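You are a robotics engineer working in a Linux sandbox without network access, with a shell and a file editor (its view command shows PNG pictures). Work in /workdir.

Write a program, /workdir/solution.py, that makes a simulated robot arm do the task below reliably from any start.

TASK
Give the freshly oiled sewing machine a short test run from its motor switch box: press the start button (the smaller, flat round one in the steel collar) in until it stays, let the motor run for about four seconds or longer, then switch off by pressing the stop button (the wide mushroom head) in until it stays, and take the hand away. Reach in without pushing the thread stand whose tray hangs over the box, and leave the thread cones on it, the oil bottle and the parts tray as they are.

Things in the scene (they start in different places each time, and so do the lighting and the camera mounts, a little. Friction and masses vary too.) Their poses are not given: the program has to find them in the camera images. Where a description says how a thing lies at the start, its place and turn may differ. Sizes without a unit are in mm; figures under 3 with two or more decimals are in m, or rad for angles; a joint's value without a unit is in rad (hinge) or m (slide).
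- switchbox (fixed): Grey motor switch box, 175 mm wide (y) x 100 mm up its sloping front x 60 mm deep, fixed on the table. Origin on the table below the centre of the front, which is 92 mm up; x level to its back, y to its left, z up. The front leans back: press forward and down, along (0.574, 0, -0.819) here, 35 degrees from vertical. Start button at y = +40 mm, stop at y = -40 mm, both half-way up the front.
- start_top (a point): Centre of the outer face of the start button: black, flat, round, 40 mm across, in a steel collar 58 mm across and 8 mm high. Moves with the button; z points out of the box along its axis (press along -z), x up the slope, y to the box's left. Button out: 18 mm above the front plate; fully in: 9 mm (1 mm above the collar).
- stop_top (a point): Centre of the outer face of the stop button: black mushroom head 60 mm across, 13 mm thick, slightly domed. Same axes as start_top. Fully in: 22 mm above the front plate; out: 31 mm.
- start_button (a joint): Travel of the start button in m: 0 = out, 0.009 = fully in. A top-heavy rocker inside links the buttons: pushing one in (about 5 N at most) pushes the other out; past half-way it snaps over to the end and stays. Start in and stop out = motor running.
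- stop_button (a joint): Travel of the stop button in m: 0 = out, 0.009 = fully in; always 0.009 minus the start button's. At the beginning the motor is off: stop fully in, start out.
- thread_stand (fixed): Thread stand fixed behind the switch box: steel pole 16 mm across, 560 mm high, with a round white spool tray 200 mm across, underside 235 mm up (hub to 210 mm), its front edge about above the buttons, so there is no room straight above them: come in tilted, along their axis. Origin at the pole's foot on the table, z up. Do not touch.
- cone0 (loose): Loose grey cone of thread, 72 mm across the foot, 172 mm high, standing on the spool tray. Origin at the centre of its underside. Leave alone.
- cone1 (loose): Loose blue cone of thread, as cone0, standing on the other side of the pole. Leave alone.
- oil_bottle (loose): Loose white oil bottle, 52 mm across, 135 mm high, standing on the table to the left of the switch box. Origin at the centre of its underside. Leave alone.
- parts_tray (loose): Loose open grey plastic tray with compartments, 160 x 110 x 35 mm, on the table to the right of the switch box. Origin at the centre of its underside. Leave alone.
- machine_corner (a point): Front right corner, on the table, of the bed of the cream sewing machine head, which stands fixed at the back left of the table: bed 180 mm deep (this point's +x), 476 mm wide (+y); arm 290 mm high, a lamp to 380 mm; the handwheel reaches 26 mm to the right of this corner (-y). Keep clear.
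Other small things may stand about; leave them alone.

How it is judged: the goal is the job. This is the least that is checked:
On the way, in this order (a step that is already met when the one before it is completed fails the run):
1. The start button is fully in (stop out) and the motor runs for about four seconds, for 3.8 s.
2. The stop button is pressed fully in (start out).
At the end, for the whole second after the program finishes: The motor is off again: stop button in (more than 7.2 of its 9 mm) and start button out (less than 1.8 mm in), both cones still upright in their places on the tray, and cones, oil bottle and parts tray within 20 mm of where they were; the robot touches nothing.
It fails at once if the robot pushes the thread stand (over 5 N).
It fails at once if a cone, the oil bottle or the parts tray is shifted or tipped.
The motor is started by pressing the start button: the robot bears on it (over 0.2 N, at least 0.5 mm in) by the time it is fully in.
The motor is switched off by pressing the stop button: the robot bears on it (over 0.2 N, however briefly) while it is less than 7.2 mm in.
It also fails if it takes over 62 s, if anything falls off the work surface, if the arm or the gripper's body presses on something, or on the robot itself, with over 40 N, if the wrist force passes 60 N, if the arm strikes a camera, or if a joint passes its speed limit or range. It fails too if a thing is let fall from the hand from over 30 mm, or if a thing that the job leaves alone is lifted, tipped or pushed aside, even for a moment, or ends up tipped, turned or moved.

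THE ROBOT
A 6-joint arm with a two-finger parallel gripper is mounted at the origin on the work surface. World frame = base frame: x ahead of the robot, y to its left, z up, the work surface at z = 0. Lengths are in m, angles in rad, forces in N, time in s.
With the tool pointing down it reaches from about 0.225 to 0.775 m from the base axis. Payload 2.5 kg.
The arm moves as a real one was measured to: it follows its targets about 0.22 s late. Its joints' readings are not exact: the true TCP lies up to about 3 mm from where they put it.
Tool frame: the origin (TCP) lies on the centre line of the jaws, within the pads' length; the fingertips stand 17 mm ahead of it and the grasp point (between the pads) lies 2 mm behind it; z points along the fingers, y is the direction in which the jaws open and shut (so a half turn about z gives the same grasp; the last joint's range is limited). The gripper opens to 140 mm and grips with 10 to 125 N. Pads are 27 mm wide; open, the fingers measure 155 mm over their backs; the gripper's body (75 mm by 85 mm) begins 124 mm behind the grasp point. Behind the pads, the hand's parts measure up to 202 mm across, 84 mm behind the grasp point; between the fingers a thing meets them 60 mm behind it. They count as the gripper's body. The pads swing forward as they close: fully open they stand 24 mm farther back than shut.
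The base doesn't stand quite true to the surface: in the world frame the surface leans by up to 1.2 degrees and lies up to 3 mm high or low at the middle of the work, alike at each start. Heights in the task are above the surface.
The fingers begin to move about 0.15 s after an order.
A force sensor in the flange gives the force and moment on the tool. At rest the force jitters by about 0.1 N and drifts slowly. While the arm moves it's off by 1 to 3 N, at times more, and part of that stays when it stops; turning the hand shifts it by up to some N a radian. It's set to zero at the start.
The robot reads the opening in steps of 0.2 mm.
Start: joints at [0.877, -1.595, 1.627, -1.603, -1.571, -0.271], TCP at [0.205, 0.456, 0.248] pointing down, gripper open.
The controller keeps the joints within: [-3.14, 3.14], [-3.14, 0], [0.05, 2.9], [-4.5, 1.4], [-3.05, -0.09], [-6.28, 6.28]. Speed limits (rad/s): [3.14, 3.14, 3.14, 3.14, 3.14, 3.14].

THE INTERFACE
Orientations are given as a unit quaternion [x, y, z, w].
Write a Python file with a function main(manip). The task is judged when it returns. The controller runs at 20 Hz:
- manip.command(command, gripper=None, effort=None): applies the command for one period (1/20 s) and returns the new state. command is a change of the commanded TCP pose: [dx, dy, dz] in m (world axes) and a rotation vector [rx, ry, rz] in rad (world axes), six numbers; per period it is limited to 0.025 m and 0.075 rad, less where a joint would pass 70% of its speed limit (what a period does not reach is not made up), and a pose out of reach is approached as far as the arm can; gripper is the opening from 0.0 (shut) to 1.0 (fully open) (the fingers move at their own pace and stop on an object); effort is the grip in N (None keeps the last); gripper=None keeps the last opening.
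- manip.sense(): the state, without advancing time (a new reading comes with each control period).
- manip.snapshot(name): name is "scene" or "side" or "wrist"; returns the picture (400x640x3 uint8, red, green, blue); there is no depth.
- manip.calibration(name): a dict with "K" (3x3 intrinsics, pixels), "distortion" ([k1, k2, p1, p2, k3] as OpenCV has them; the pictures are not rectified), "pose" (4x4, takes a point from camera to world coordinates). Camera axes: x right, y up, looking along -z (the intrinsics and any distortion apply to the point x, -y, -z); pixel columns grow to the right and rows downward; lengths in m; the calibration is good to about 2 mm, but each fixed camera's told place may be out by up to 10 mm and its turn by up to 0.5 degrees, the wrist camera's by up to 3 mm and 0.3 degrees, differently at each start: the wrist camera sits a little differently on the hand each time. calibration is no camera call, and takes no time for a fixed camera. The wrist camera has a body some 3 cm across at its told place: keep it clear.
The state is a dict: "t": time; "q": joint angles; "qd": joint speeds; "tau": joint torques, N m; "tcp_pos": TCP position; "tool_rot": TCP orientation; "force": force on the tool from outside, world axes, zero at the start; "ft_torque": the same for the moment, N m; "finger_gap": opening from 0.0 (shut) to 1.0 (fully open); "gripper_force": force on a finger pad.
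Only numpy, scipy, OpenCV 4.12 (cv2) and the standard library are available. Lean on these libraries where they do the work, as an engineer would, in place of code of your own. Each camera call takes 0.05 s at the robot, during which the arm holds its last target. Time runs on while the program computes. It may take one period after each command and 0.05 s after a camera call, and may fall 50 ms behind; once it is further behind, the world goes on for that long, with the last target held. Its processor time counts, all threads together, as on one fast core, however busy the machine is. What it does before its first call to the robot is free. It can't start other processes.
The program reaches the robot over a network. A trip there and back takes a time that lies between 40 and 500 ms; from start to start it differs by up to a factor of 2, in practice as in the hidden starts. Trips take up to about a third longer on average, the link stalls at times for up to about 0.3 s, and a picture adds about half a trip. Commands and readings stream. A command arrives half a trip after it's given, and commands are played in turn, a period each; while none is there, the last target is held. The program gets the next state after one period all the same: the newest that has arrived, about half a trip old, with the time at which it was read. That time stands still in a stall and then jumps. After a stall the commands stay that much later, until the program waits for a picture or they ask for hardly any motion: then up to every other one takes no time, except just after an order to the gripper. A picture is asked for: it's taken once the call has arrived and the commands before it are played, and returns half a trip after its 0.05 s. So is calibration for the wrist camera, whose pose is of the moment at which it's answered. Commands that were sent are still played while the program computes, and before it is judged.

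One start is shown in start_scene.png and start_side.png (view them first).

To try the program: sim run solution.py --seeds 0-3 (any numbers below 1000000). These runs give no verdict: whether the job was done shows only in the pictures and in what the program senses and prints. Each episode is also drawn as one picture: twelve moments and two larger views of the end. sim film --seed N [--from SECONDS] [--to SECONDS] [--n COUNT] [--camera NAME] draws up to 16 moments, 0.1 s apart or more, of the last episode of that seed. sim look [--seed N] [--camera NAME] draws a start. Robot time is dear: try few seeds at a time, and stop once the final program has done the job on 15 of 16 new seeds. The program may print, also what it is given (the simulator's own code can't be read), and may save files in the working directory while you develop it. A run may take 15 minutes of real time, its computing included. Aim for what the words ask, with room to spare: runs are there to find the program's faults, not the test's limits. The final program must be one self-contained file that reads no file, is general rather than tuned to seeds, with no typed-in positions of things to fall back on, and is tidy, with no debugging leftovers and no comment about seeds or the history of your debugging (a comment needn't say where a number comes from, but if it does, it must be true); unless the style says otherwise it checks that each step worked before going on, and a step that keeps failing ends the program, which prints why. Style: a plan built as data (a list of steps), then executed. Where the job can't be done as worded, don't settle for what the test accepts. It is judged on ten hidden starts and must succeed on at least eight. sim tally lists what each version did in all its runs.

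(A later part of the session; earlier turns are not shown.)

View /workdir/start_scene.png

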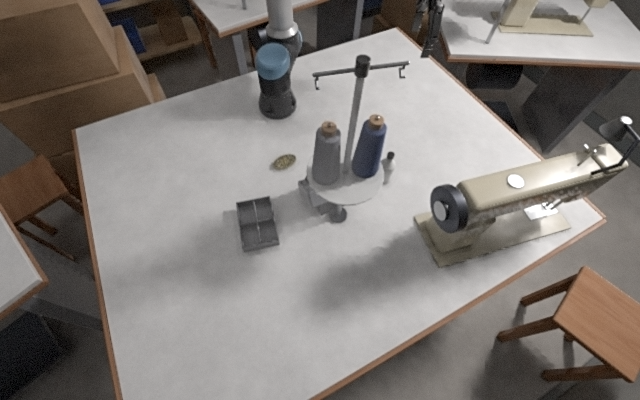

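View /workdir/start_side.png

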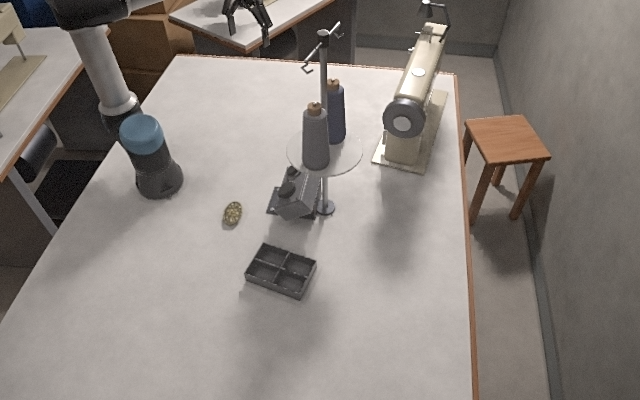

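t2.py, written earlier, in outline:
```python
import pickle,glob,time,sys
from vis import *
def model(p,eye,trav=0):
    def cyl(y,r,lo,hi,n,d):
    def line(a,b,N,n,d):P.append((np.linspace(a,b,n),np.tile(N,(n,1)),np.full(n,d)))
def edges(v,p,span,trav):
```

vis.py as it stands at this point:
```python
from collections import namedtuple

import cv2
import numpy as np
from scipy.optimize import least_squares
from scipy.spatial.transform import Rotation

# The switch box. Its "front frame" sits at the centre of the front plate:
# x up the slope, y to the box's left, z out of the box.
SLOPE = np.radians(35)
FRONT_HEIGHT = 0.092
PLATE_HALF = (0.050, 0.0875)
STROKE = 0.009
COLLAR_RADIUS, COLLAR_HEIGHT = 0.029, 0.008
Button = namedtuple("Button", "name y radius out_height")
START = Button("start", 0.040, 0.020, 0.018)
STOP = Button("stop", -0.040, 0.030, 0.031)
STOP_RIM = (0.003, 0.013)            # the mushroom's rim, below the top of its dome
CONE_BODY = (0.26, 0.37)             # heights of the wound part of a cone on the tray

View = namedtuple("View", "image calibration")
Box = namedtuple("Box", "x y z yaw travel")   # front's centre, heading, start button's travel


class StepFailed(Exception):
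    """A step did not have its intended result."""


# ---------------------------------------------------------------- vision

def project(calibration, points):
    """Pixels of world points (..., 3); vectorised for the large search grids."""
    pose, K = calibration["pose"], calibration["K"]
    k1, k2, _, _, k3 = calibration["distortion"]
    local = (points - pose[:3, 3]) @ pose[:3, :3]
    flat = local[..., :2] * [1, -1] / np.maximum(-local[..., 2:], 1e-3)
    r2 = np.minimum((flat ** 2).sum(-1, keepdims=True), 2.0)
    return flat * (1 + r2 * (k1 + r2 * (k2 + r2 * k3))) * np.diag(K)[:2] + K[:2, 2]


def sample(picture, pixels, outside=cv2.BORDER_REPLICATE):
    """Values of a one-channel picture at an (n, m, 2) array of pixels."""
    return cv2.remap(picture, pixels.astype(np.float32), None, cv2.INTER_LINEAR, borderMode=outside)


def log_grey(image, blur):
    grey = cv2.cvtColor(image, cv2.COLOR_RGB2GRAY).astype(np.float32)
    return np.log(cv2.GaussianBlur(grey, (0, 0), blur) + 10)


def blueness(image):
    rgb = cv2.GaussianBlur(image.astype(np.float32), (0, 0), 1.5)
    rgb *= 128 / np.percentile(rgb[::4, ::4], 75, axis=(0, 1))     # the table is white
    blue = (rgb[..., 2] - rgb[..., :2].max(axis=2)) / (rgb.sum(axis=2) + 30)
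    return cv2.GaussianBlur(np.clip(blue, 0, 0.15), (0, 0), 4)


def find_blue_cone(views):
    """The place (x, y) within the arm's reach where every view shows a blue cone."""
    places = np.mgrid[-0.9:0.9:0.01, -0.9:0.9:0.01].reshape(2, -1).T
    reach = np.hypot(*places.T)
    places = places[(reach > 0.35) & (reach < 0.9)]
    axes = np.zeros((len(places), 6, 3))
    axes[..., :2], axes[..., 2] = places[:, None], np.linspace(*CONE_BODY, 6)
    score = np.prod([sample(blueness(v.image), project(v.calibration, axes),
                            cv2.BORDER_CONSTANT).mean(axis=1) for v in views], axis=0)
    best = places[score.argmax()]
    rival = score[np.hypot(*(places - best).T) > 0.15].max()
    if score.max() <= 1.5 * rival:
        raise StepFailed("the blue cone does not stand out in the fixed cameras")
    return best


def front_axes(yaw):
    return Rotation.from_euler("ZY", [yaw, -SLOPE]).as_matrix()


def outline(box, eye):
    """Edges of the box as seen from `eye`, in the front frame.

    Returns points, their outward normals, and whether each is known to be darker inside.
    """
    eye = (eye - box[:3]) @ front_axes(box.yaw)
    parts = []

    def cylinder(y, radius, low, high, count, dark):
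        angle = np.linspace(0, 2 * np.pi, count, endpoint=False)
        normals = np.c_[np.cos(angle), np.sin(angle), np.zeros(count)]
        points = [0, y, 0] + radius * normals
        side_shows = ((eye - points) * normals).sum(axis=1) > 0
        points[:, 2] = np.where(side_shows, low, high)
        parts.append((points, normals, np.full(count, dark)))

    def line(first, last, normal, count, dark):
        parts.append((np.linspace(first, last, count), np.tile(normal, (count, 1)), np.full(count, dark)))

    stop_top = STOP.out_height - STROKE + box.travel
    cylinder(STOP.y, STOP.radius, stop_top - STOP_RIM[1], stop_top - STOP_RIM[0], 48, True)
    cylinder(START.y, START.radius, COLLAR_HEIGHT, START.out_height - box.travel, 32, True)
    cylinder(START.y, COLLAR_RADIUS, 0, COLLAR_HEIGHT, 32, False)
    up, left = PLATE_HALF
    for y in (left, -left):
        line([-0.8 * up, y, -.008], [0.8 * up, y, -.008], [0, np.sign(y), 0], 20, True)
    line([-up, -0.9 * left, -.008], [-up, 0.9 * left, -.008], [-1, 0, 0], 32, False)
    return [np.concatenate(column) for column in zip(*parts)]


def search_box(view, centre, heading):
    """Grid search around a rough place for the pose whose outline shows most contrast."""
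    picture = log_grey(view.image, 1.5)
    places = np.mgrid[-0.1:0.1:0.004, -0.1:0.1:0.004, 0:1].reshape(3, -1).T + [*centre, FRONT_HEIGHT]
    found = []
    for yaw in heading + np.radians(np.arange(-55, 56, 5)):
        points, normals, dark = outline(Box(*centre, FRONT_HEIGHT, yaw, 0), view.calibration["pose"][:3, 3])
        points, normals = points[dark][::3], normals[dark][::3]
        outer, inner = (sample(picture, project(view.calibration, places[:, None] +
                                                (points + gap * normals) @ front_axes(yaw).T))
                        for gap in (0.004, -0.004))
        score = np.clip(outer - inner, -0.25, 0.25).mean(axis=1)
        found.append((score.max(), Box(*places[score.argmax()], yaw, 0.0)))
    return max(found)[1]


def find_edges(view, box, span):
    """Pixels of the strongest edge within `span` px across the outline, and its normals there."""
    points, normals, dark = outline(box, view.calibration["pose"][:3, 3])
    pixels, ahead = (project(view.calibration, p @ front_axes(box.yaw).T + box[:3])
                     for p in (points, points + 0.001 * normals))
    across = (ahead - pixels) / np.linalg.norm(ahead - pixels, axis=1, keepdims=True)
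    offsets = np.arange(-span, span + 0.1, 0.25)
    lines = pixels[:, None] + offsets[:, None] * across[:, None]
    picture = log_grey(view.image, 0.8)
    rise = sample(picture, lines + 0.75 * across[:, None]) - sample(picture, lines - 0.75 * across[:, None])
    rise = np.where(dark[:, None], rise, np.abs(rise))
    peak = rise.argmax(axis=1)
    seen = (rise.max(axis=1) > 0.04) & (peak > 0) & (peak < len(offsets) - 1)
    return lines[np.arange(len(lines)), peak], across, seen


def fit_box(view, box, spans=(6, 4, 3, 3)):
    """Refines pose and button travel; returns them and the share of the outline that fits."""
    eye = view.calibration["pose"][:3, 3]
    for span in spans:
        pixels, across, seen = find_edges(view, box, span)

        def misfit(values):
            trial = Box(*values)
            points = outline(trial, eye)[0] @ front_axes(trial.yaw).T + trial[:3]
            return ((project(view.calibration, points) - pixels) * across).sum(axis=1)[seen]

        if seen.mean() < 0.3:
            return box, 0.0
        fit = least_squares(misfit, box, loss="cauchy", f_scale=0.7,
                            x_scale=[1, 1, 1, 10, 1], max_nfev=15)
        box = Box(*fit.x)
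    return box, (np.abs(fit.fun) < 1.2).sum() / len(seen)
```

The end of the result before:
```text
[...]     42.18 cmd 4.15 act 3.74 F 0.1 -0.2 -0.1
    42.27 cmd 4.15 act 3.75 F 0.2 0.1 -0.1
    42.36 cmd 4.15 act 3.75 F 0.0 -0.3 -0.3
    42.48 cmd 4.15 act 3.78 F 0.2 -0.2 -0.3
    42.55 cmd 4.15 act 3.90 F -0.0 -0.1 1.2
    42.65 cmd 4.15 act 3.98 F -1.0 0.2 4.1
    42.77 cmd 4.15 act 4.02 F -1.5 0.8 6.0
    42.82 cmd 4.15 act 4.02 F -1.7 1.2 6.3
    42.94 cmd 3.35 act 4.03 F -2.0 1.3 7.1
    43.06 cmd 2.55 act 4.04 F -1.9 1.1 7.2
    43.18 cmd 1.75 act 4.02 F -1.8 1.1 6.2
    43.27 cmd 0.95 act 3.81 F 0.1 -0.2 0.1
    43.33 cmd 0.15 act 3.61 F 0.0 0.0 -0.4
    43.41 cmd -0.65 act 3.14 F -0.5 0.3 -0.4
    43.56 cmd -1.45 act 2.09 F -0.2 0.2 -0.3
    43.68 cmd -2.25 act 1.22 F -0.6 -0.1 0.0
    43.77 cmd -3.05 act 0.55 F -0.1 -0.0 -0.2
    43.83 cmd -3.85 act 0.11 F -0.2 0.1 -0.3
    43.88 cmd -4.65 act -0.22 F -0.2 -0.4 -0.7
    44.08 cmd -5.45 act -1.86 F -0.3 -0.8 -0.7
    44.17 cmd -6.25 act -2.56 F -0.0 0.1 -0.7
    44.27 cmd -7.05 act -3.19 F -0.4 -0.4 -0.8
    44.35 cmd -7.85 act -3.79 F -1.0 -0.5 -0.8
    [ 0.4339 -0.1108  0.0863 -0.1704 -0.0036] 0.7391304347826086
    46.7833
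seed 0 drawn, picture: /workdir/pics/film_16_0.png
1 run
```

```bash
cd /workdir; cat > t3.py <<'E'
from t2 import *
print(names)
for f in sorted(glob.glob('d/x_*.pkl')):
    b,fx,out,logs,B=pickle.load(open(f,'rb'));V=[View(*o) for o in out];B=Box(*B)
    print(np.array(B));print(*bundle(V,B,[0,0,0,0,.009,0]));print(*bundle(V[:4],B))
    T=[cv2.resize(cv2.convertScaleAbs(v.image[20:250,170:480,::-1],alpha=1.5),None,fx=2,fy=2,interpolation=cv2.INTER_CUBIC) for v in V]
    cv2.imwrite('pics/w.png',np.vstack([np.hstack(T[:3]),np.hstack(T[3:])]))
E
python3 t3.py
```

View /workdir/pics/w.png

View /workdir/pics/film_16_0.png

```text
['x', 'y', 'z', 'yaw', 'pitch', 'roll', 'Lw', 'Rw', 'bot', 'edgeh', 'rstop', 'rstart', 'rcol', 'ystart', 'ystop']
[ 0.4343 -0.1113  0.0859 -0.1682 -0.0035]
[ 0.4274 -0.1478  0.0902 -0.1738 -0.0356  0.0109  0.1231  0.0481  0.0504 -0.0048  0.029   0.0202  0.0262  0.0783 -0.0016] 0.43528651430201
[ 0.4269 -0.1503  0.0903 -0.1729 -0.0245  0.0048  0.1257  0.0455  0.05   -0.005   0.029   0.0202  0.0264  0.0806  0.0009] 0.38886749069817594
```

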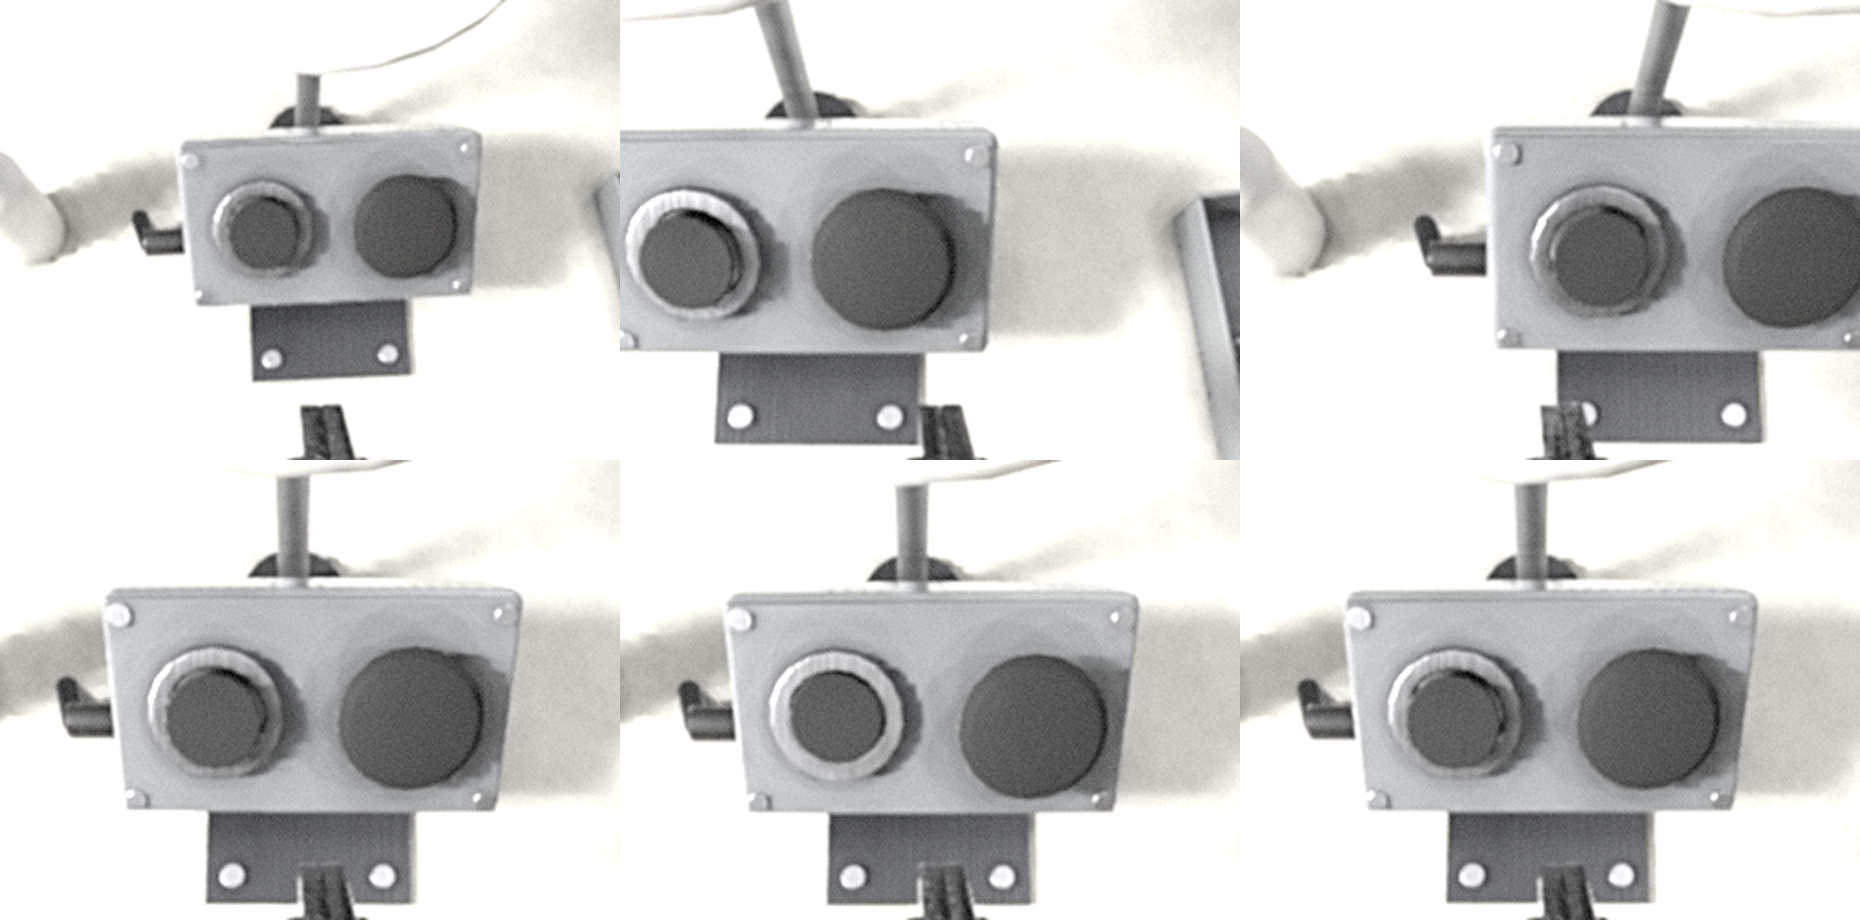

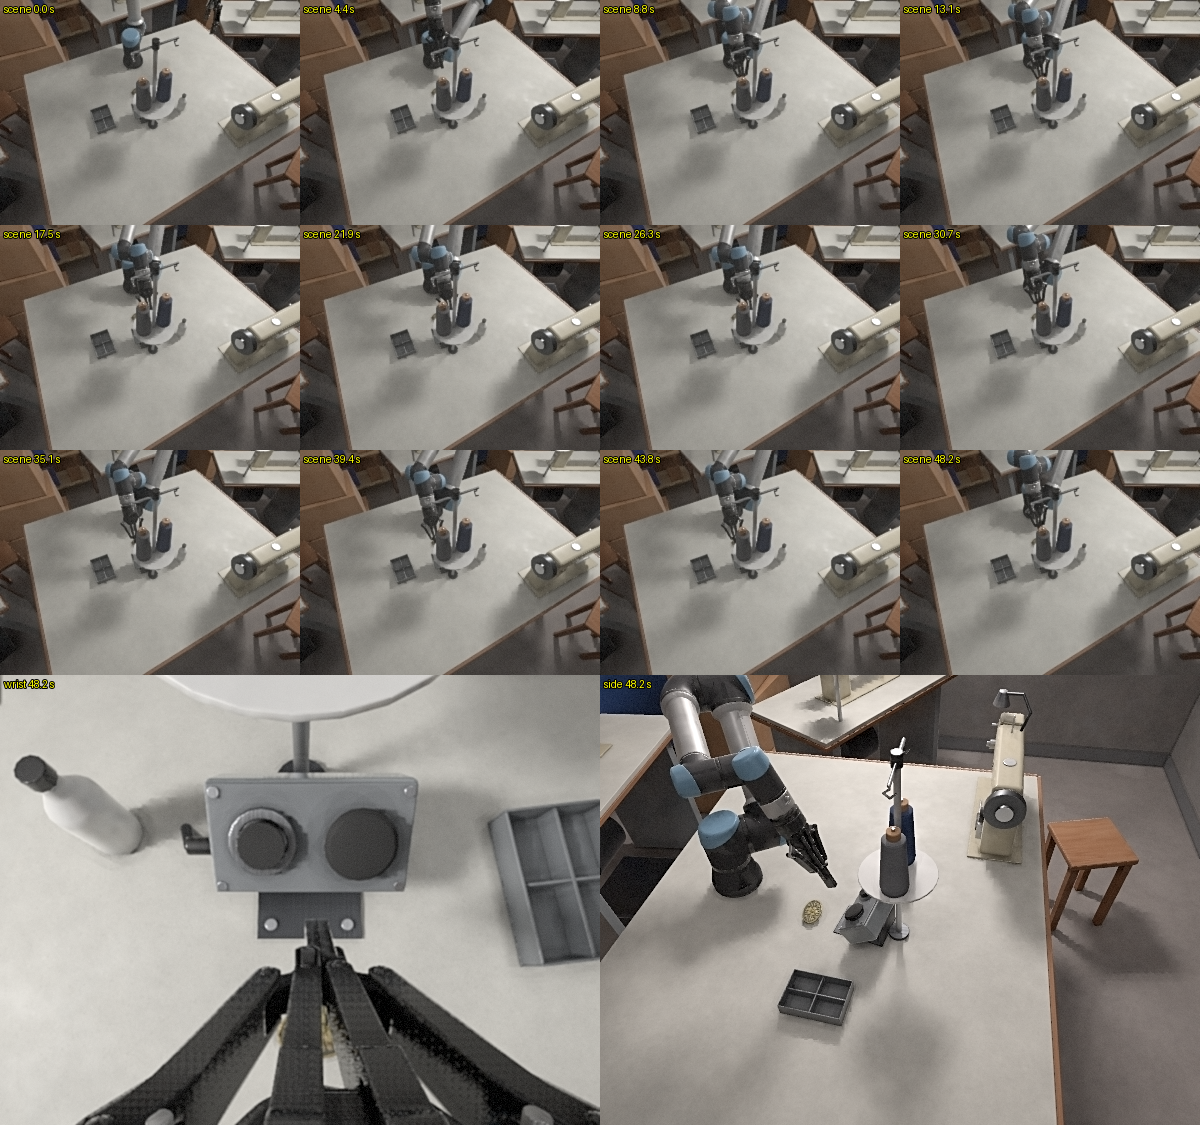

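```bash
cd /workdir; python3 - <<'E'
v=open('vis.py').read()
vision=v[v.index('# ---------------------------------------------------------------- vision'):]
vision=vision.replace('''def log_grey(image, blur):
    grey = cv2.cvtColor(image, cv2.COLOR_RGB2GRAY).astype(np.float32)
    return np.log(cv2.GaussianBlur(grey, (0, 0), blur) + 10)
''','''def grey(image, blur):
    return cv2.GaussianBlur(cv2.cvtColor(image, cv2.COLOR_RGB2GRAY).astype(np.float32), (0, 0), blur)
''').replace("log_grey(view.image, 1.5)","np.log(grey(view.image, 1.5) + 10)").replace("log_grey(view.image, 0.8)","grey(view.image, 0.8)").replace("rise.max(axis=1) > 0.04","rise.max(axis=1) > 3")
a=vision.index("    def cylinder(");b=vision.index("    return [np.concatenate(column)")
vision=vision[:a]+'''    def cylinder(y, radius, low, high, count):
        angle = np.linspace(0, 2 * np.pi, count, endpoint=False)
        normals = np.c_[np.cos(angle), np.sin(angle), np.zeros(count)]
        points = [0, y, 0] + radius * normals
        side_shows = ((eye - points) * normals).sum(axis=1) > 0
        points[:, 2] = np.where(side_shows, low, high)
        parts.append((points, normals, np.full(count, True)))

    def line(first, last, normal, count, dark):
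        parts.append((np.linspace(first, last, count), np.tile(normal, (count, 1)), np.full(count, dark)))

    stop_top = STOP.out_height - STROKE + box.travel
    cylinder(STOP.y, STOP.radius, stop_top - STOP_RIM[1], stop_top - STOP_RIM[0], 60)
    cylinder(START.y, START.radius, COLLAR_HEIGHT, START.out_height - box.travel, 36)
    up, left, level = PLATE_EDGE
    for y in (left, -left):
        line([-0.8 * up, y, level], [0.8 * up, y, level], [0, np.sign(y), 0], 24, True)
    line([-up, -0.9 * left, level], [-up, 0.9 * left, level], [-1, 0, 0], 36, False)
'''+vision[b:]
vision=vision.replace('''def fit_box(view, box, spans=(6, 4, 3, 3)):
    """Refines pose and button travel; returns them and the share of the outline that fits."""''','''def fit_box(view, box):
    """Refines the box's pose and the buttons' travel on the edges in the picture."""''').replace("for span in spans:","for span in (8, 6, 4, 3, 3):").replace("            return box, 0.0\n","            raise StepFailed(\"the switch box's edges do not show in the picture\")\n").replace('''    return box, (np.abs(fit.fun) < 1.2).sum() / len(seen)
''','''    share = (np.abs(fit.fun) < 1.2).sum() / len(seen)
    if share < 0.5 or abs(box.z - FRONT_HEIGHT) > 0.02:
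        raise StepFailed(f"no switch box recognised ({share:.0%} of the outline fits, height {box.z:.3f} m)")
    return box
''').replace('''def front_axes(yaw):
''','''def front_axes(yaw):
    """The front frame's axes, as columns in the world."""
''')
head='''"""Test run of a sewing machine: press start, let the motor run, press stop.

The fixed cameras find the thread stand by its blue cone. The wrist camera then finds the
switch box under it. The shut fingertips press each button along its axis, by feel, and
the wrist camera confirms that the button has stayed in.
"""
from collections import namedtuple

import cv2
import numpy as np
from scipy.optimize import least_squares
from scipy.spatial.transform import Rotation

Button = namedtuple("Button", "name y radius out_height start_travel")
View = namedtuple("View", "image calibration")
Box = namedtuple("Box", "x y z yaw travel")   # front's centre, heading, start button's travel

# The switch box. Its "front frame" sits at the centre of the front plate:
# x up the slope, y to the box's left, z out of the box.
SLOPE = np.radians(35)
FRONT_HEIGHT = 0.092
PLATE_EDGE = (0.050, 0.0856, -0.005)    # half sizes and level of the plate's rounded edge, as seen
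COLLAR_HEIGHT = 0.008
STROKE = 0.009
# Radii are as seen; start_travel is the start button's travel when this button is in.
START = Button("start", 0.040, 0.020, 0.018, STROKE)
STOP = Button("stop", -0.040, 0.029, 0.031, 0.0)
STOP_RIM = (0.003, 0.013)               # the mushroom's rim, below the top of its dome

CONE_BODY = (0.26, 0.37)                # heights of the wound part of a cone on the tray
CONE_TO_BOX = (-0.11, -0.04, 0)         # rough offset, only to aim the camera

# Motion.
PERIOD = 0.05
TIP = 0.017                             # fingertips ahead of the TCP
SPEED, TURN_SPEED = 0.30, 0.6           # means over a move, m/s and rad/s
BUMP_FORCE = 25.0
LOOK_TILT = np.radians(25)
LOOK_OFFSET = (-0.085, 0, 0.05)         # fingertips from the front's centre, level axes of the box
SURVEY_GAP, SURVEY_HEIGHT = 0.13, 0.23  # fingertips before the box, for the first look
MIN_RADIUS = 0.33                       # keeps the tilted wrist away from the base axis

# Pressing. Depths count along the button's axis from where the camera puts its face.
STANDOFF = 0.010
PRESS_SPEED = 0.004
SEARCH_DEPTH = 0.006                    # deepest point while no touch has been felt
MAX_LEAD = 0.005                        # command ahead of the last reading, until the touch
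PUSH = 0.0075                           # past the touch: beyond the snap, short of the hard end stop
CREEP = 0.00025                         # command ahead of the last reading when seeking the end stop
TOUCH_RISE, END_STOP_FORCE = 1.5, 8.0

RUN_TIME = 4.2
ATTEMPTS = 3


class StepFailed(Exception):
    """A step did not have its intended result."""


'''
tail='''

# ---------------------------------------------------------------- motion

def tool_rotation(yaw, tilt):
    """Fingers down and tilted forward along the heading, the camera on the upper side."""
    return Rotation.from_euler("ZYX", [yaw, -tilt, np.pi])


def to_polar(point):
    return np.array([np.hypot(point[0], point[1]), np.arctan2(point[1], point[0]), point[2]])


def from_polar(radius, bearing, height):
    return np.array([radius * np.cos(bearing), radius * np.sin(bearing), height])


class Arm:
    """Commands the pose of the shut fingertips."""

    def __init__(self, manip):
        self.manip = manip
        self.state = manip.sense()
        self.tip, self.rotation = self.measured()

    def measured(self):
        rotation = Rotation.from_quat(self.state["tool_rot"])
        return self.state["tcp_pos"] + rotation.apply([0, 0, TIP]), rotation

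    def command(self, tip, rotation):
        shift = tip - rotation.apply([0, 0, TIP]) - self.tip + self.rotation.apply([0, 0, TIP])
        turn = (rotation * self.rotation.inv()).as_rotvec()
        self.state = self.manip.command(np.r_[shift, turn])
        self.tip, self.rotation = tip, rotation

    def hold(self):
        self.command(self.tip, self.rotation)

    def shut_fingers(self):
        self.state = self.manip.command(np.zeros(6), gripper=0.0, effort=60)

    def glide(self, tip, rotation):
        """Streams a smooth move that curves around the base, without waiting for its end."""
        first, last, first_rotation = to_polar(self.tip), to_polar(tip), self.rotation
        turn = (rotation * first_rotation.inv()).as_rotvec()
        duration = 0.5 + max(np.linalg.norm(tip - self.tip) / SPEED, np.linalg.norm(turn) / TURN_SPEED)
        force = self.state["force"]
        for phase in np.linspace(0, np.pi, int(duration / PERIOD) + 1)[1:]:
            share = (1 - np.cos(phase)) / 2
            self.command(from_polar(*(first + share * (last - first))),
                         Rotation.from_rotvec(share * turn) * first_rotation)
            if np.linalg.norm(self.state["force"]) > np.linalg.norm(force) + BUMP_FORCE:
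                raise StepFailed("the hand bumped into something")

    def settle(self):
        """Waits until the readings reach the commanded pose; False if they do not."""
        for _ in range(int(2.5 / PERIOD)):
            self.hold()
            tip, rotation = self.measured()
            if np.linalg.norm(tip - self.tip) < 0.0003 and (rotation * self.rotation.inv()).magnitude() < 0.002:
                return True
        return False

    def move(self, tip, rotation):
        self.glide(tip, rotation)
        if not self.settle():
            self.tip, self.rotation = self.measured()
            raise StepFailed("the arm did not reach its target")

    def look(self, camera):
        return View(self.manip.snapshot(camera), self.manip.calibration(camera))


def find_touch(depths, forces):
    """The last depth before the sharpest rise of force, or None if there is no clear rise."""
    if len(forces) < 7:
        return None
    rise = np.correlate(forces, [-1 / 4] * 4 + [1 / 3] * 3)
    return depths[rise.argmax() + 3] if rise.max() > TOUCH_RISE else None


class Stroke:
    """The fingertips' travel along one button's axis."""

    def __init__(self, arm, box, button):
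        axes = front_axes(box.yaw)
        self.arm, self.inward = arm, -axes[:, 2]
        self.face = box[:3] + axes @ [0, button.y, button.out_height]
        self.rotation = tool_rotation(box.yaw, SLOPE)
        self.deepest = None     # deepest point commanded so far

    def point(self, depth):
        return self.face + depth * self.inward

    def depth(self):
        return (self.arm.measured()[0] - self.face) @ self.inward

    def force(self):
        return -self.arm.state["force"] @ self.inward

    def press(self):
        """Presses the button and backs off. A repeated press goes on to the end stop."""
        self.arm.move(self.point(-STANDOFF), self.rotation)
        try:
            self.push(to_end_stop=self.deepest is not None)
        finally:
            self.arm.glide(self.point(-STANDOFF), self.rotation)

    def push(self, to_end_stop):
        """The end stop is too stiff to be met at speed with late readings, so the
        command advances only as far as the readings show to be free."""
        arm, target, reached = self.arm, -STANDOFF, self.deepest
        depths, forces, read_at = [], [], None
        for _ in range(int((20 if to_end_stop else 10) / PERIOD)):
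            if arm.state["t"] != read_at:
                read_at = arm.state["t"]
                depths.append(self.depth())
                forces.append(self.force())
            if forces[-1] - forces[0] > END_STOP_FORCE:
                return
            if to_end_stop:
                goal = SEARCH_DEPTH + STROKE
                free = max(reached, depths[-1] + CREEP)
            elif (touch := find_touch(depths, forces)) is None:
                goal, free = SEARCH_DEPTH, depths[-1] + MAX_LEAD
            else:
                goal = free = touch + PUSH
            if depths[-1] > goal - 0.0003:
                return
            self.deepest = target = max(target, min(target + PRESS_SPEED * PERIOD, goal, free))
            arm.command(self.point(target), self.rotation)
        raise StepFailed("the press did not come to an end")


# ---------------------------------------------------------------- the job

class Job:
    """The steps of the plan. Each raises StepFailed unless it has worked."""

    def __init__(self, manip):
        self.arm = Arm(manip)
        self.rough_place = self.survey_pose = self.box = self.strokes = self.switched_at = None

    def find_stand(self):
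        cone = find_blue_cone([self.arm.look("scene"), self.arm.look("side")])
        outward = Rotation.from_euler("z", np.arctan2(cone[1], cone[0]))
        self.rough_place = [*cone, 0] + outward.apply(CONE_TO_BOX)

    def approach(self):
        """Draws the hand in before swinging it round to the front of the stand."""
        radius, bearing, _ = to_polar(self.rough_place)
        radius = max(radius - SURVEY_GAP, MIN_RADIUS)
        self.survey_pose = from_polar(radius, bearing, SURVEY_HEIGHT), tool_rotation(bearing, LOOK_TILT)
        halfway = (to_polar(self.arm.tip)[1] + bearing) / 2
        self.arm.shut_fingers()
        self.arm.glide(from_polar(radius, halfway, SURVEY_HEIGHT), tool_rotation(halfway, LOOK_TILT / 2))
        self.arm.move(*self.survey_pose)
        if self.arm.state["finger_gap"] > 0.02:
            raise StepFailed("the fingers did not shut")

    def find_box(self):
        view = self.arm.look("wrist")
        self.box = fit_box(view, search_box(view, self.rough_place[:2], to_polar(self.rough_place)[1]))

    def inspect(self):
        """Fits the box in a picture taken from close before its front."""
        offset = Rotation.from_euler("z", self.box.yaw).apply(LOOK_OFFSET)
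        self.arm.move(self.box[:3] + offset, tool_rotation(self.box.yaw, LOOK_TILT))
        return fit_box(self.arm.look("wrist"), self.box._replace(travel=STROKE / 2))

    def measure_box(self):
        box = self.inspect()
        if np.linalg.norm(np.subtract(box[:3], self.box[:3])) > 0.015:
            raise StepFailed("the near and the far view disagree on where the box is")
        self.box = box
        self.strokes = {button: Stroke(self.arm, box, button) for button in (START, STOP)}

    def press(self, button):
        self.strokes[button].press()
        self.switched_at = self.arm.state["t"]
        travel = self.inspect().travel - self.box.travel    # the motor was off when the box was measured
        if abs(travel - button.start_travel) > 0.4 * STROKE:
            raise StepFailed(f"the {button.name} button has not stayed in "
                             f"(start button seen {1000 * travel:.1f} mm in)")

    def let_run(self):
        while self.arm.state["t"] < self.switched_at + RUN_TIME:
            self.arm.hold()

    def withdraw(self):
        self.arm.move(*self.survey_pose)


PLAN = [
    ("find the thread stand", Job.find_stand),
    ("bring the hand before the stand", Job.approach),
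    ("find the switch box", Job.find_box),
    ("measure the switch box", Job.measure_box),
    ("press start", Job.press, START),
    ("let the motor run", Job.let_run),
    ("press stop", Job.press, STOP),
    ("take the hand away", Job.withdraw),
]


def main(manip):
    job = Job(manip)
    for name, action, *arguments in PLAN:
        for attempt in range(1, ATTEMPTS + 1):
            try:
                action(job, *arguments)
                break
            except StepFailed as reason:
                print(f"{name}: attempt {attempt} failed: {reason}")
        else:
            print(f"Giving up: could not {name}.")
            return
        print(f"{job.arm.state['t']:5.1f} s  {name}: done")
'''
open('solution.py','w').write(head+vision+tail)
E
cat > devtail.py <<'E'

import pickle,time
_L={'views':[],'touch':[]}
_look=Arm.look
def look(self,c):
    v=_look(self,c);_L['views'].append((c,*v));return v
Arm.look=look
_fit=fit_box
def fit_box(v,b):
    r=_fit(v,b);print('   fit',np.round(r,4));return r
_ft=find_touch
def find_touch(d,f):
    _L['last']=(list(d),list(f));return _ft(d,f)
_push=Stroke.push
def push(self,to_end_stop):
    _push(self,to_end_stop);d,f=_L['last'];_L['touch'].append((d,f))
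    r=np.correlate(f,[-1/4]*4+[1/3]*3);k=r.argmax()
    print('   touch %.2f rise %.2f noise %.2f end %.2f deepest %.2f q'%(d[k+3]*1e3,r[k],np.r_[r[:max(k-3,1)],r[k+4:]].max(),self.depth()*1e3,self.deepest*1e3),self.arm.state['q'].round(2))
Stroke.push=push
_main=main
def main(m):
    try:_main(m)
    finally:pickle.dump(_L,open('d/r_%d.pkl'%(time.time()*1000),'wb'))
E
cat > t4.py <<'E'
import pickle,glob
from solution import *
np.set_printoptions(precision=4,suppress=True)
b,fx,out,logs,B=pickle.load(open(glob.glob('d/x_*')[0],'rb'))
for o in out: print(np.array(fit_box(View(*o),Box(*B)._replace(travel=.0045))))
fs=sorted(glob.glob('d/w_*.pkl'))
for i in (0,1,2,4):
    b,out,_,_=pickle.load(open(fs[i],'rb'));az=np.arctan2(b[1],b[0]);p=b+Rotation.from_euler('z',az).apply(CONE_TO_BOX)
    for c,im,s in out: v=View(im,c);print(np.array(fit_box(v,search_box(v,p[:2],az))))
E
python3 t4.py
```

```text
[ 0.4341 -0.1101  0.0891 -0.1762 -0.0009]
[ 0.4334 -0.1104  0.0901 -0.1746 -0.0001]
[ 0.4344 -0.111   0.0902 -0.1811 -0.002 ]
[ 0.434  -0.1105  0.0903 -0.1791 -0.0008]
[ 0.4329 -0.1104  0.0903 -0.179   0.0083]
[ 0.4336 -0.1103  0.0902 -0.1774 -0.001 ]
[ 0.4494 -0.1479  0.0886  0.1955 -0.0015]
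[ 0.4493 -0.1484  0.0898  0.1976 -0.0025]
[ 0.494  -0.0988  0.0881 -0.032  -0.0006]
[ 0.4942 -0.0988  0.0885 -0.0323 -0.0011]
[ 0.4859 -0.1157  0.0941  0.1444 -0.0003]
[ 0.486  -0.1158  0.0945  0.1407 -0.0012]
[ 0.5527 -0.1118  0.0909 -0.3129  0.0003]
[ 0.553  -0.1116  0.091  -0.3163 -0.0005]
```

```bash
cd /workdir; python3 - <<'E'
s=open('solution.py').read()
s=s.replace("""END_STOP_FORCE:
                return
""","""END_STOP_FORCE:
                self.deepest = depths[-1] - CREEP
                return
""").replace("# deepest point commanded so far","# depth that an earlier press has shown to be free")
open('solution.py','w').write(s)
E
cat solution.py devtail.py > dev.py; sim run dev.py --seeds 1-4
```

```text
seed 1: ran (30.68 s, 0.59 s of it while the program computed)
  peaks (forces smoothed over 0.04 s; joint_speed as a share of its limit): {'wrist_N': 3.54, 'joint_speed': 0.25}
  printed:
      0.0 s  find the thread stand: done
      4.5 s  bring the hand before the stand: done
       fit [ 0.4859 -0.1154  0.0949  0.146  -0.0006]
      4.5 s  find the switch box: done
       fit [ 4.857e-01 -1.176e-01  9.230e-02  1.455e-01 -2.000e-04]
      7.0 s  measure the switch box: done
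       touch 1.20 rise 3.93 noise 0.27 end 8.43 deepest 8.70 q [-0.83 -1.94  2.52 -2.52 -1.08 -0.88]
       fit [ 0.4853 -0.1177  0.0923  0.143   0.0079]
     16.1 s  press start: done
     18.8 s  let the motor run: done
       touch 0.16 rise 3.28 noise 0.43 end 7.45 deepest 7.66 q [-0.99 -1.85  2.4  -2.41 -1.02 -1.06]
       fit [ 0.4856 -0.1176  0.092   0.1442 -0.0005]
     27.1 s  press stop: done
     29.2 s  take the hand away: done
seed 2: ran (29.62 s, 0.67 s of it while the program computed)
  peaks (forces smoothed over 0.04 s; joint_speed as a share of its limit): {'wrist_N': 3.54, 'joint_speed': 0.29}
  printed:
      0.0 s  find the thread stand: done
      4.6 s  bring the hand before the stand: done
       fit [ 0.4939 -0.0989  0.0881 -0.0339 -0.0008]
      4.6 s  find the switch box: done
       fit [ 0.494  -0.0988  0.0888 -0.0327 -0.0008]
      7.1 s  measure the switch box: done
       touch -1.56 rise 3.33 noise 0.34 end 5.65 deepest 5.94 q [-0.65 -1.9   2.54 -2.73 -1.23 -0.52]
       fit [ 0.494  -0.0987  0.0891 -0.0358  0.0083]
     15.5 s  press start: done
     18.2 s  let the motor run: done
       touch -2.30 rise 3.28 noise 0.30 end 4.99 deepest 5.20 q [-0.89 -1.9   2.48 -2.58 -1.12 -0.75]
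       fit [ 0.4939 -0.0988  0.0889 -0.0324 -0.001 ]
     25.9 s  press stop: done
     28.1 s  take the hand away: done
seed 3: ran (30.68 s, 0.63 s of it while the program computed)
  peaks (forces smoothed over 0.04 s; joint_speed as a share of its limit): {'wrist_N': 3.54, 'joint_speed': 0.27}
  printed:
      0.0 s  find the thread stand: done
      4.6 s  bring the hand before the stand: done
       fit [ 0.4495 -0.1484  0.0881  0.1995 -0.0025]
      4.6 s  find the switch box: done
       fit [ 0.4477 -0.1472  0.0916  0.1984 -0.0013]
      7.4 s  measure the switch box: done
       touch -0.24 rise 3.21 noise 0.50 end 7.03 deepest 7.26 q [-1.05 -2.06  2.53 -2.26 -1.   -1.18]
       fit [ 0.4478 -0.147   0.0914  0.1997  0.0088]
     16.3 s  press start: done
     18.9 s  let the motor run: done
       touch -1.20 rise 3.35 noise 0.38 end 6.06 deepest 6.30 q [-1.15 -1.89  2.39 -2.22 -0.98 -1.3 ]
       fit [ 0.4476 -0.1472  0.0914  0.2003 -0.0012]
     26.8 s  press stop: done
     29.2 s  take the hand away: done
seed 4: ran (27.53 s, 0.65 s of it while the program computed)
  peaks (forces smoothed over 0.04 s; joint_speed as a share of its limit): {'wrist_N': 3.54, 'joint_speed': 0.3}
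  printed:
      0.0 s  find the thread stand: done
      4.9 s  bring the hand before the stand: done
       fit [ 0.4904 -0.1928  0.0883 -0.2916 -0.0005]
      4.9 s  find the switch box: done
       fit [ 0.4906 -0.1927  0.0891 -0.2958 -0.0007]
      7.1 s  measure the switch box: done
       touch -4.03 rise 3.15 noise 0.28 end 3.19 deepest 3.47 q [-0.73 -1.8   2.49 -2.82 -1.33 -0.37]
       fit [ 0.4905 -0.1927  0.0893 -0.2955  0.0085]
     14.6 s  press start: done
     17.4 s  let the motor run: done
       touch -5.03 rise 3.11 noise 0.35 end 2.22 deepest 2.47 q [-0.98 -1.85  2.46 -2.68 -1.2  -0.59]
       fit [ 0.4904 -0.1927  0.0892 -0.2958 -0.0008]
     24.2 s  press stop: done
     26.1 s  take the hand away: done
seed 1 drawn, picture: /workdir/pics/film_20_1.png
seed 2 drawn, picture: /workdir/pics/film_20_2.png
seed 3 drawn, picture: /workdir/pics/film_20_3.png
seed 4 drawn, picture: /workdir/pics/film_20_4.png
4 run
```

```bash
cd /workdir; sim film --seed 3 --from 14 --to 25 --n 6 --camera wrist; cp $(ls -t pics/*.png | head -1) pics/a.png; sim film --seed 3 --from 2 --to 25 --n 12 --camera side; cp $(ls -t pics/*.png | head -1) pics/b.png
```

View /workdir/pics/a.png

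View /workdir/pics/b.png

```text
picture: /workdir/pics/part_0_3.png
picture: /workdir/pics/part_1_3.png
```

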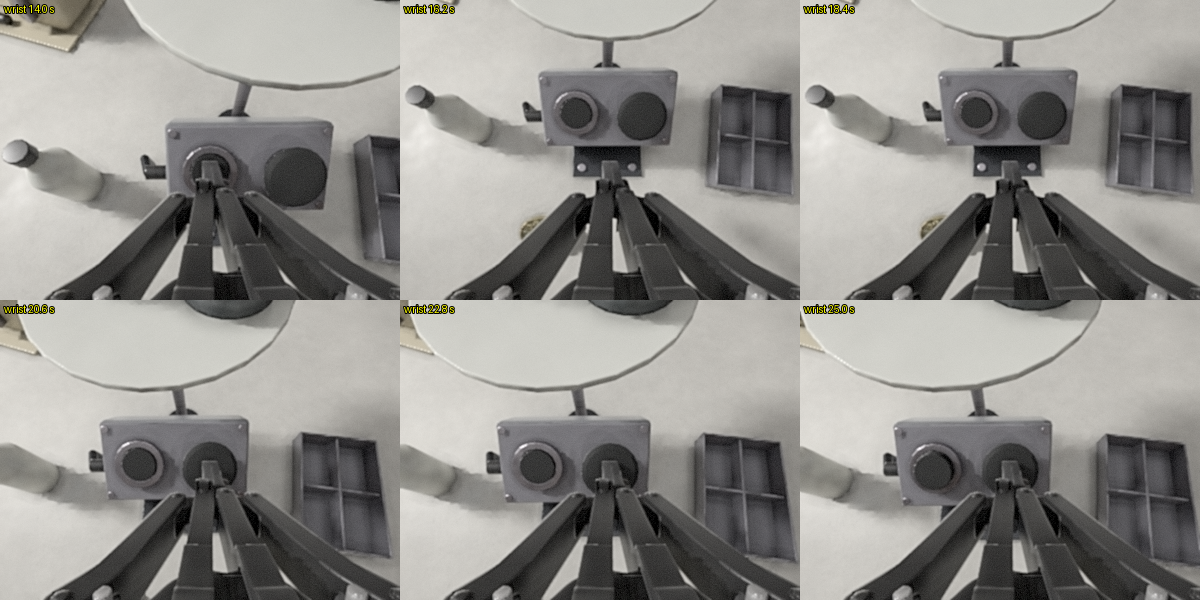

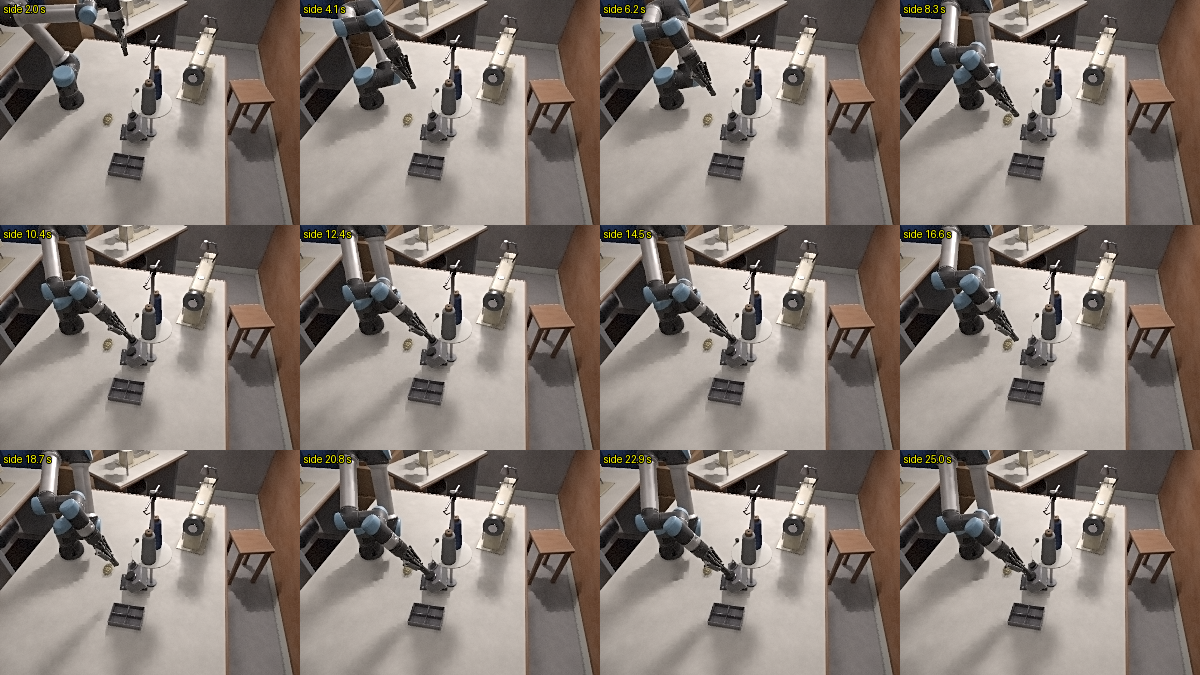

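```bash
cd /workdir; python3 - <<'E'
s=open('solution.py').read()
def rep(a,b):
    global s
    assert s.count(a)==1,a
    s=s.replace(a,b)
rep("STANDOFF = 0.010","STANDOFF = 0.014")
rep('''intended result."""
''','''intended result."""


class Bumped(Exception):
    """The hand met something on a free move; trying again would push it further."""
''')
rep('raise StepFailed("the hand bumped into something")','raise Bumped("the hand bumped into something")')
rep('''        self.box = fit_box(view, search_box(view, self.rough_place[:2], to_polar(self.rough_place)[1]))
''','''        try:
            self.box = fit_box(view, search_box(view, self.rough_place[:2], to_polar(self.rough_place)[1]))
        except StepFailed:
            self.arm.move(from_polar(*(to_polar(self.arm.tip) + NEXT_VIEWPOINT)), self.arm.rotation)
            raise
''')
rep('''MIN_RADIUS = 0.33 ''','''NEXT_VIEWPOINT = (0, 0.1, -0.02)        # change of radius, bearing and height after a failed look
MIN_RADIUS = 0.33 ''')
rep('''failed: {reason}")
''','''failed: {reason}")
            except Bumped as reason:
                print(f"Giving up: could not {name}: {reason}.")
                return
''')
rep("job.arm.state['t']:5.1f","manip.sense()['t']:5.1f")
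open('solution.py','w').write(s)
E
cat solution.py devtail.py > dev.py; cat >> dev.py <<'E'
_n=[0];_f2=fit_box
def fit_box(v,b):
    global PUSH
    _n[0]+=1
    PUSH=.002 if _n[0]<5 else .0075
    if _n[0]==1: raise StepFailed('injected')
    r=_f2(v,b)
    if _n[0]==6: raise StepFailed('injected false alarm')
    return r
E
sim run dev.py --seeds 5
```

```text
seed 5: stopped at 62.00 s: out of time (62.0 s, 0.81 s of it while the program computed)
  peaks (forces smoothed over 0.04 s; joint_speed as a share of its limit): {'wrist_N': 10.56, 'joint_speed': 0.27}
  printed:
      0.5 s  find the thread stand: done
      4.7 s  bring the hand before the stand: done
    find the switch box: attempt 1 failed: injected
       fit [ 5.529e-01 -1.112e-01  9.120e-02 -3.142e-01 -5.000e-04]
      7.6 s  find the switch box: done
       fit [ 0.5533 -0.1117  0.0909 -0.3176 -0.0008]
      9.7 s  measure the switch box: done
       touch -2.56 rise 2.98 noise 0.50 end -0.85 deepest -0.56 q [-0.4  -1.66  2.37 -2.89 -1.53 -0.06]
       fit [ 0.5534 -0.1118  0.0906 -0.3185 -0.0007]
    press start: attempt 1 failed: the start button has not stayed in (start button seen 0.1 mm in)
       touch -2.56 rise 2.98 noise 0.50 end 6.62 deepest 6.37 q [-0.39 -1.63  2.37 -2.91 -1.53 -0.06]
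       fit [ 0.5535 -0.1117  0.0906 -0.319   0.0085]
     39.0 s  press start: done
     41.2 s  let the motor run: done
       touch -3.46 rise 3.56 noise 0.44 end 3.76 deepest 4.04 q [-0.64 -1.73  2.4  -2.83 -1.39 -0.26]
       fit [ 0.5534 -0.1117  0.0906 -0.32   -0.0009]
    press stop: attempt 1 failed: injected false alarm
       touch -3.46 rise 3.56 noise 0.44 end 5.97 deepest 5.72 q [-0.63 -1.73  2.4  -2.83 -1.39 -0.26]
seed 5 drawn, picture: /workdir/pics/film_21_5.png
1 run
```

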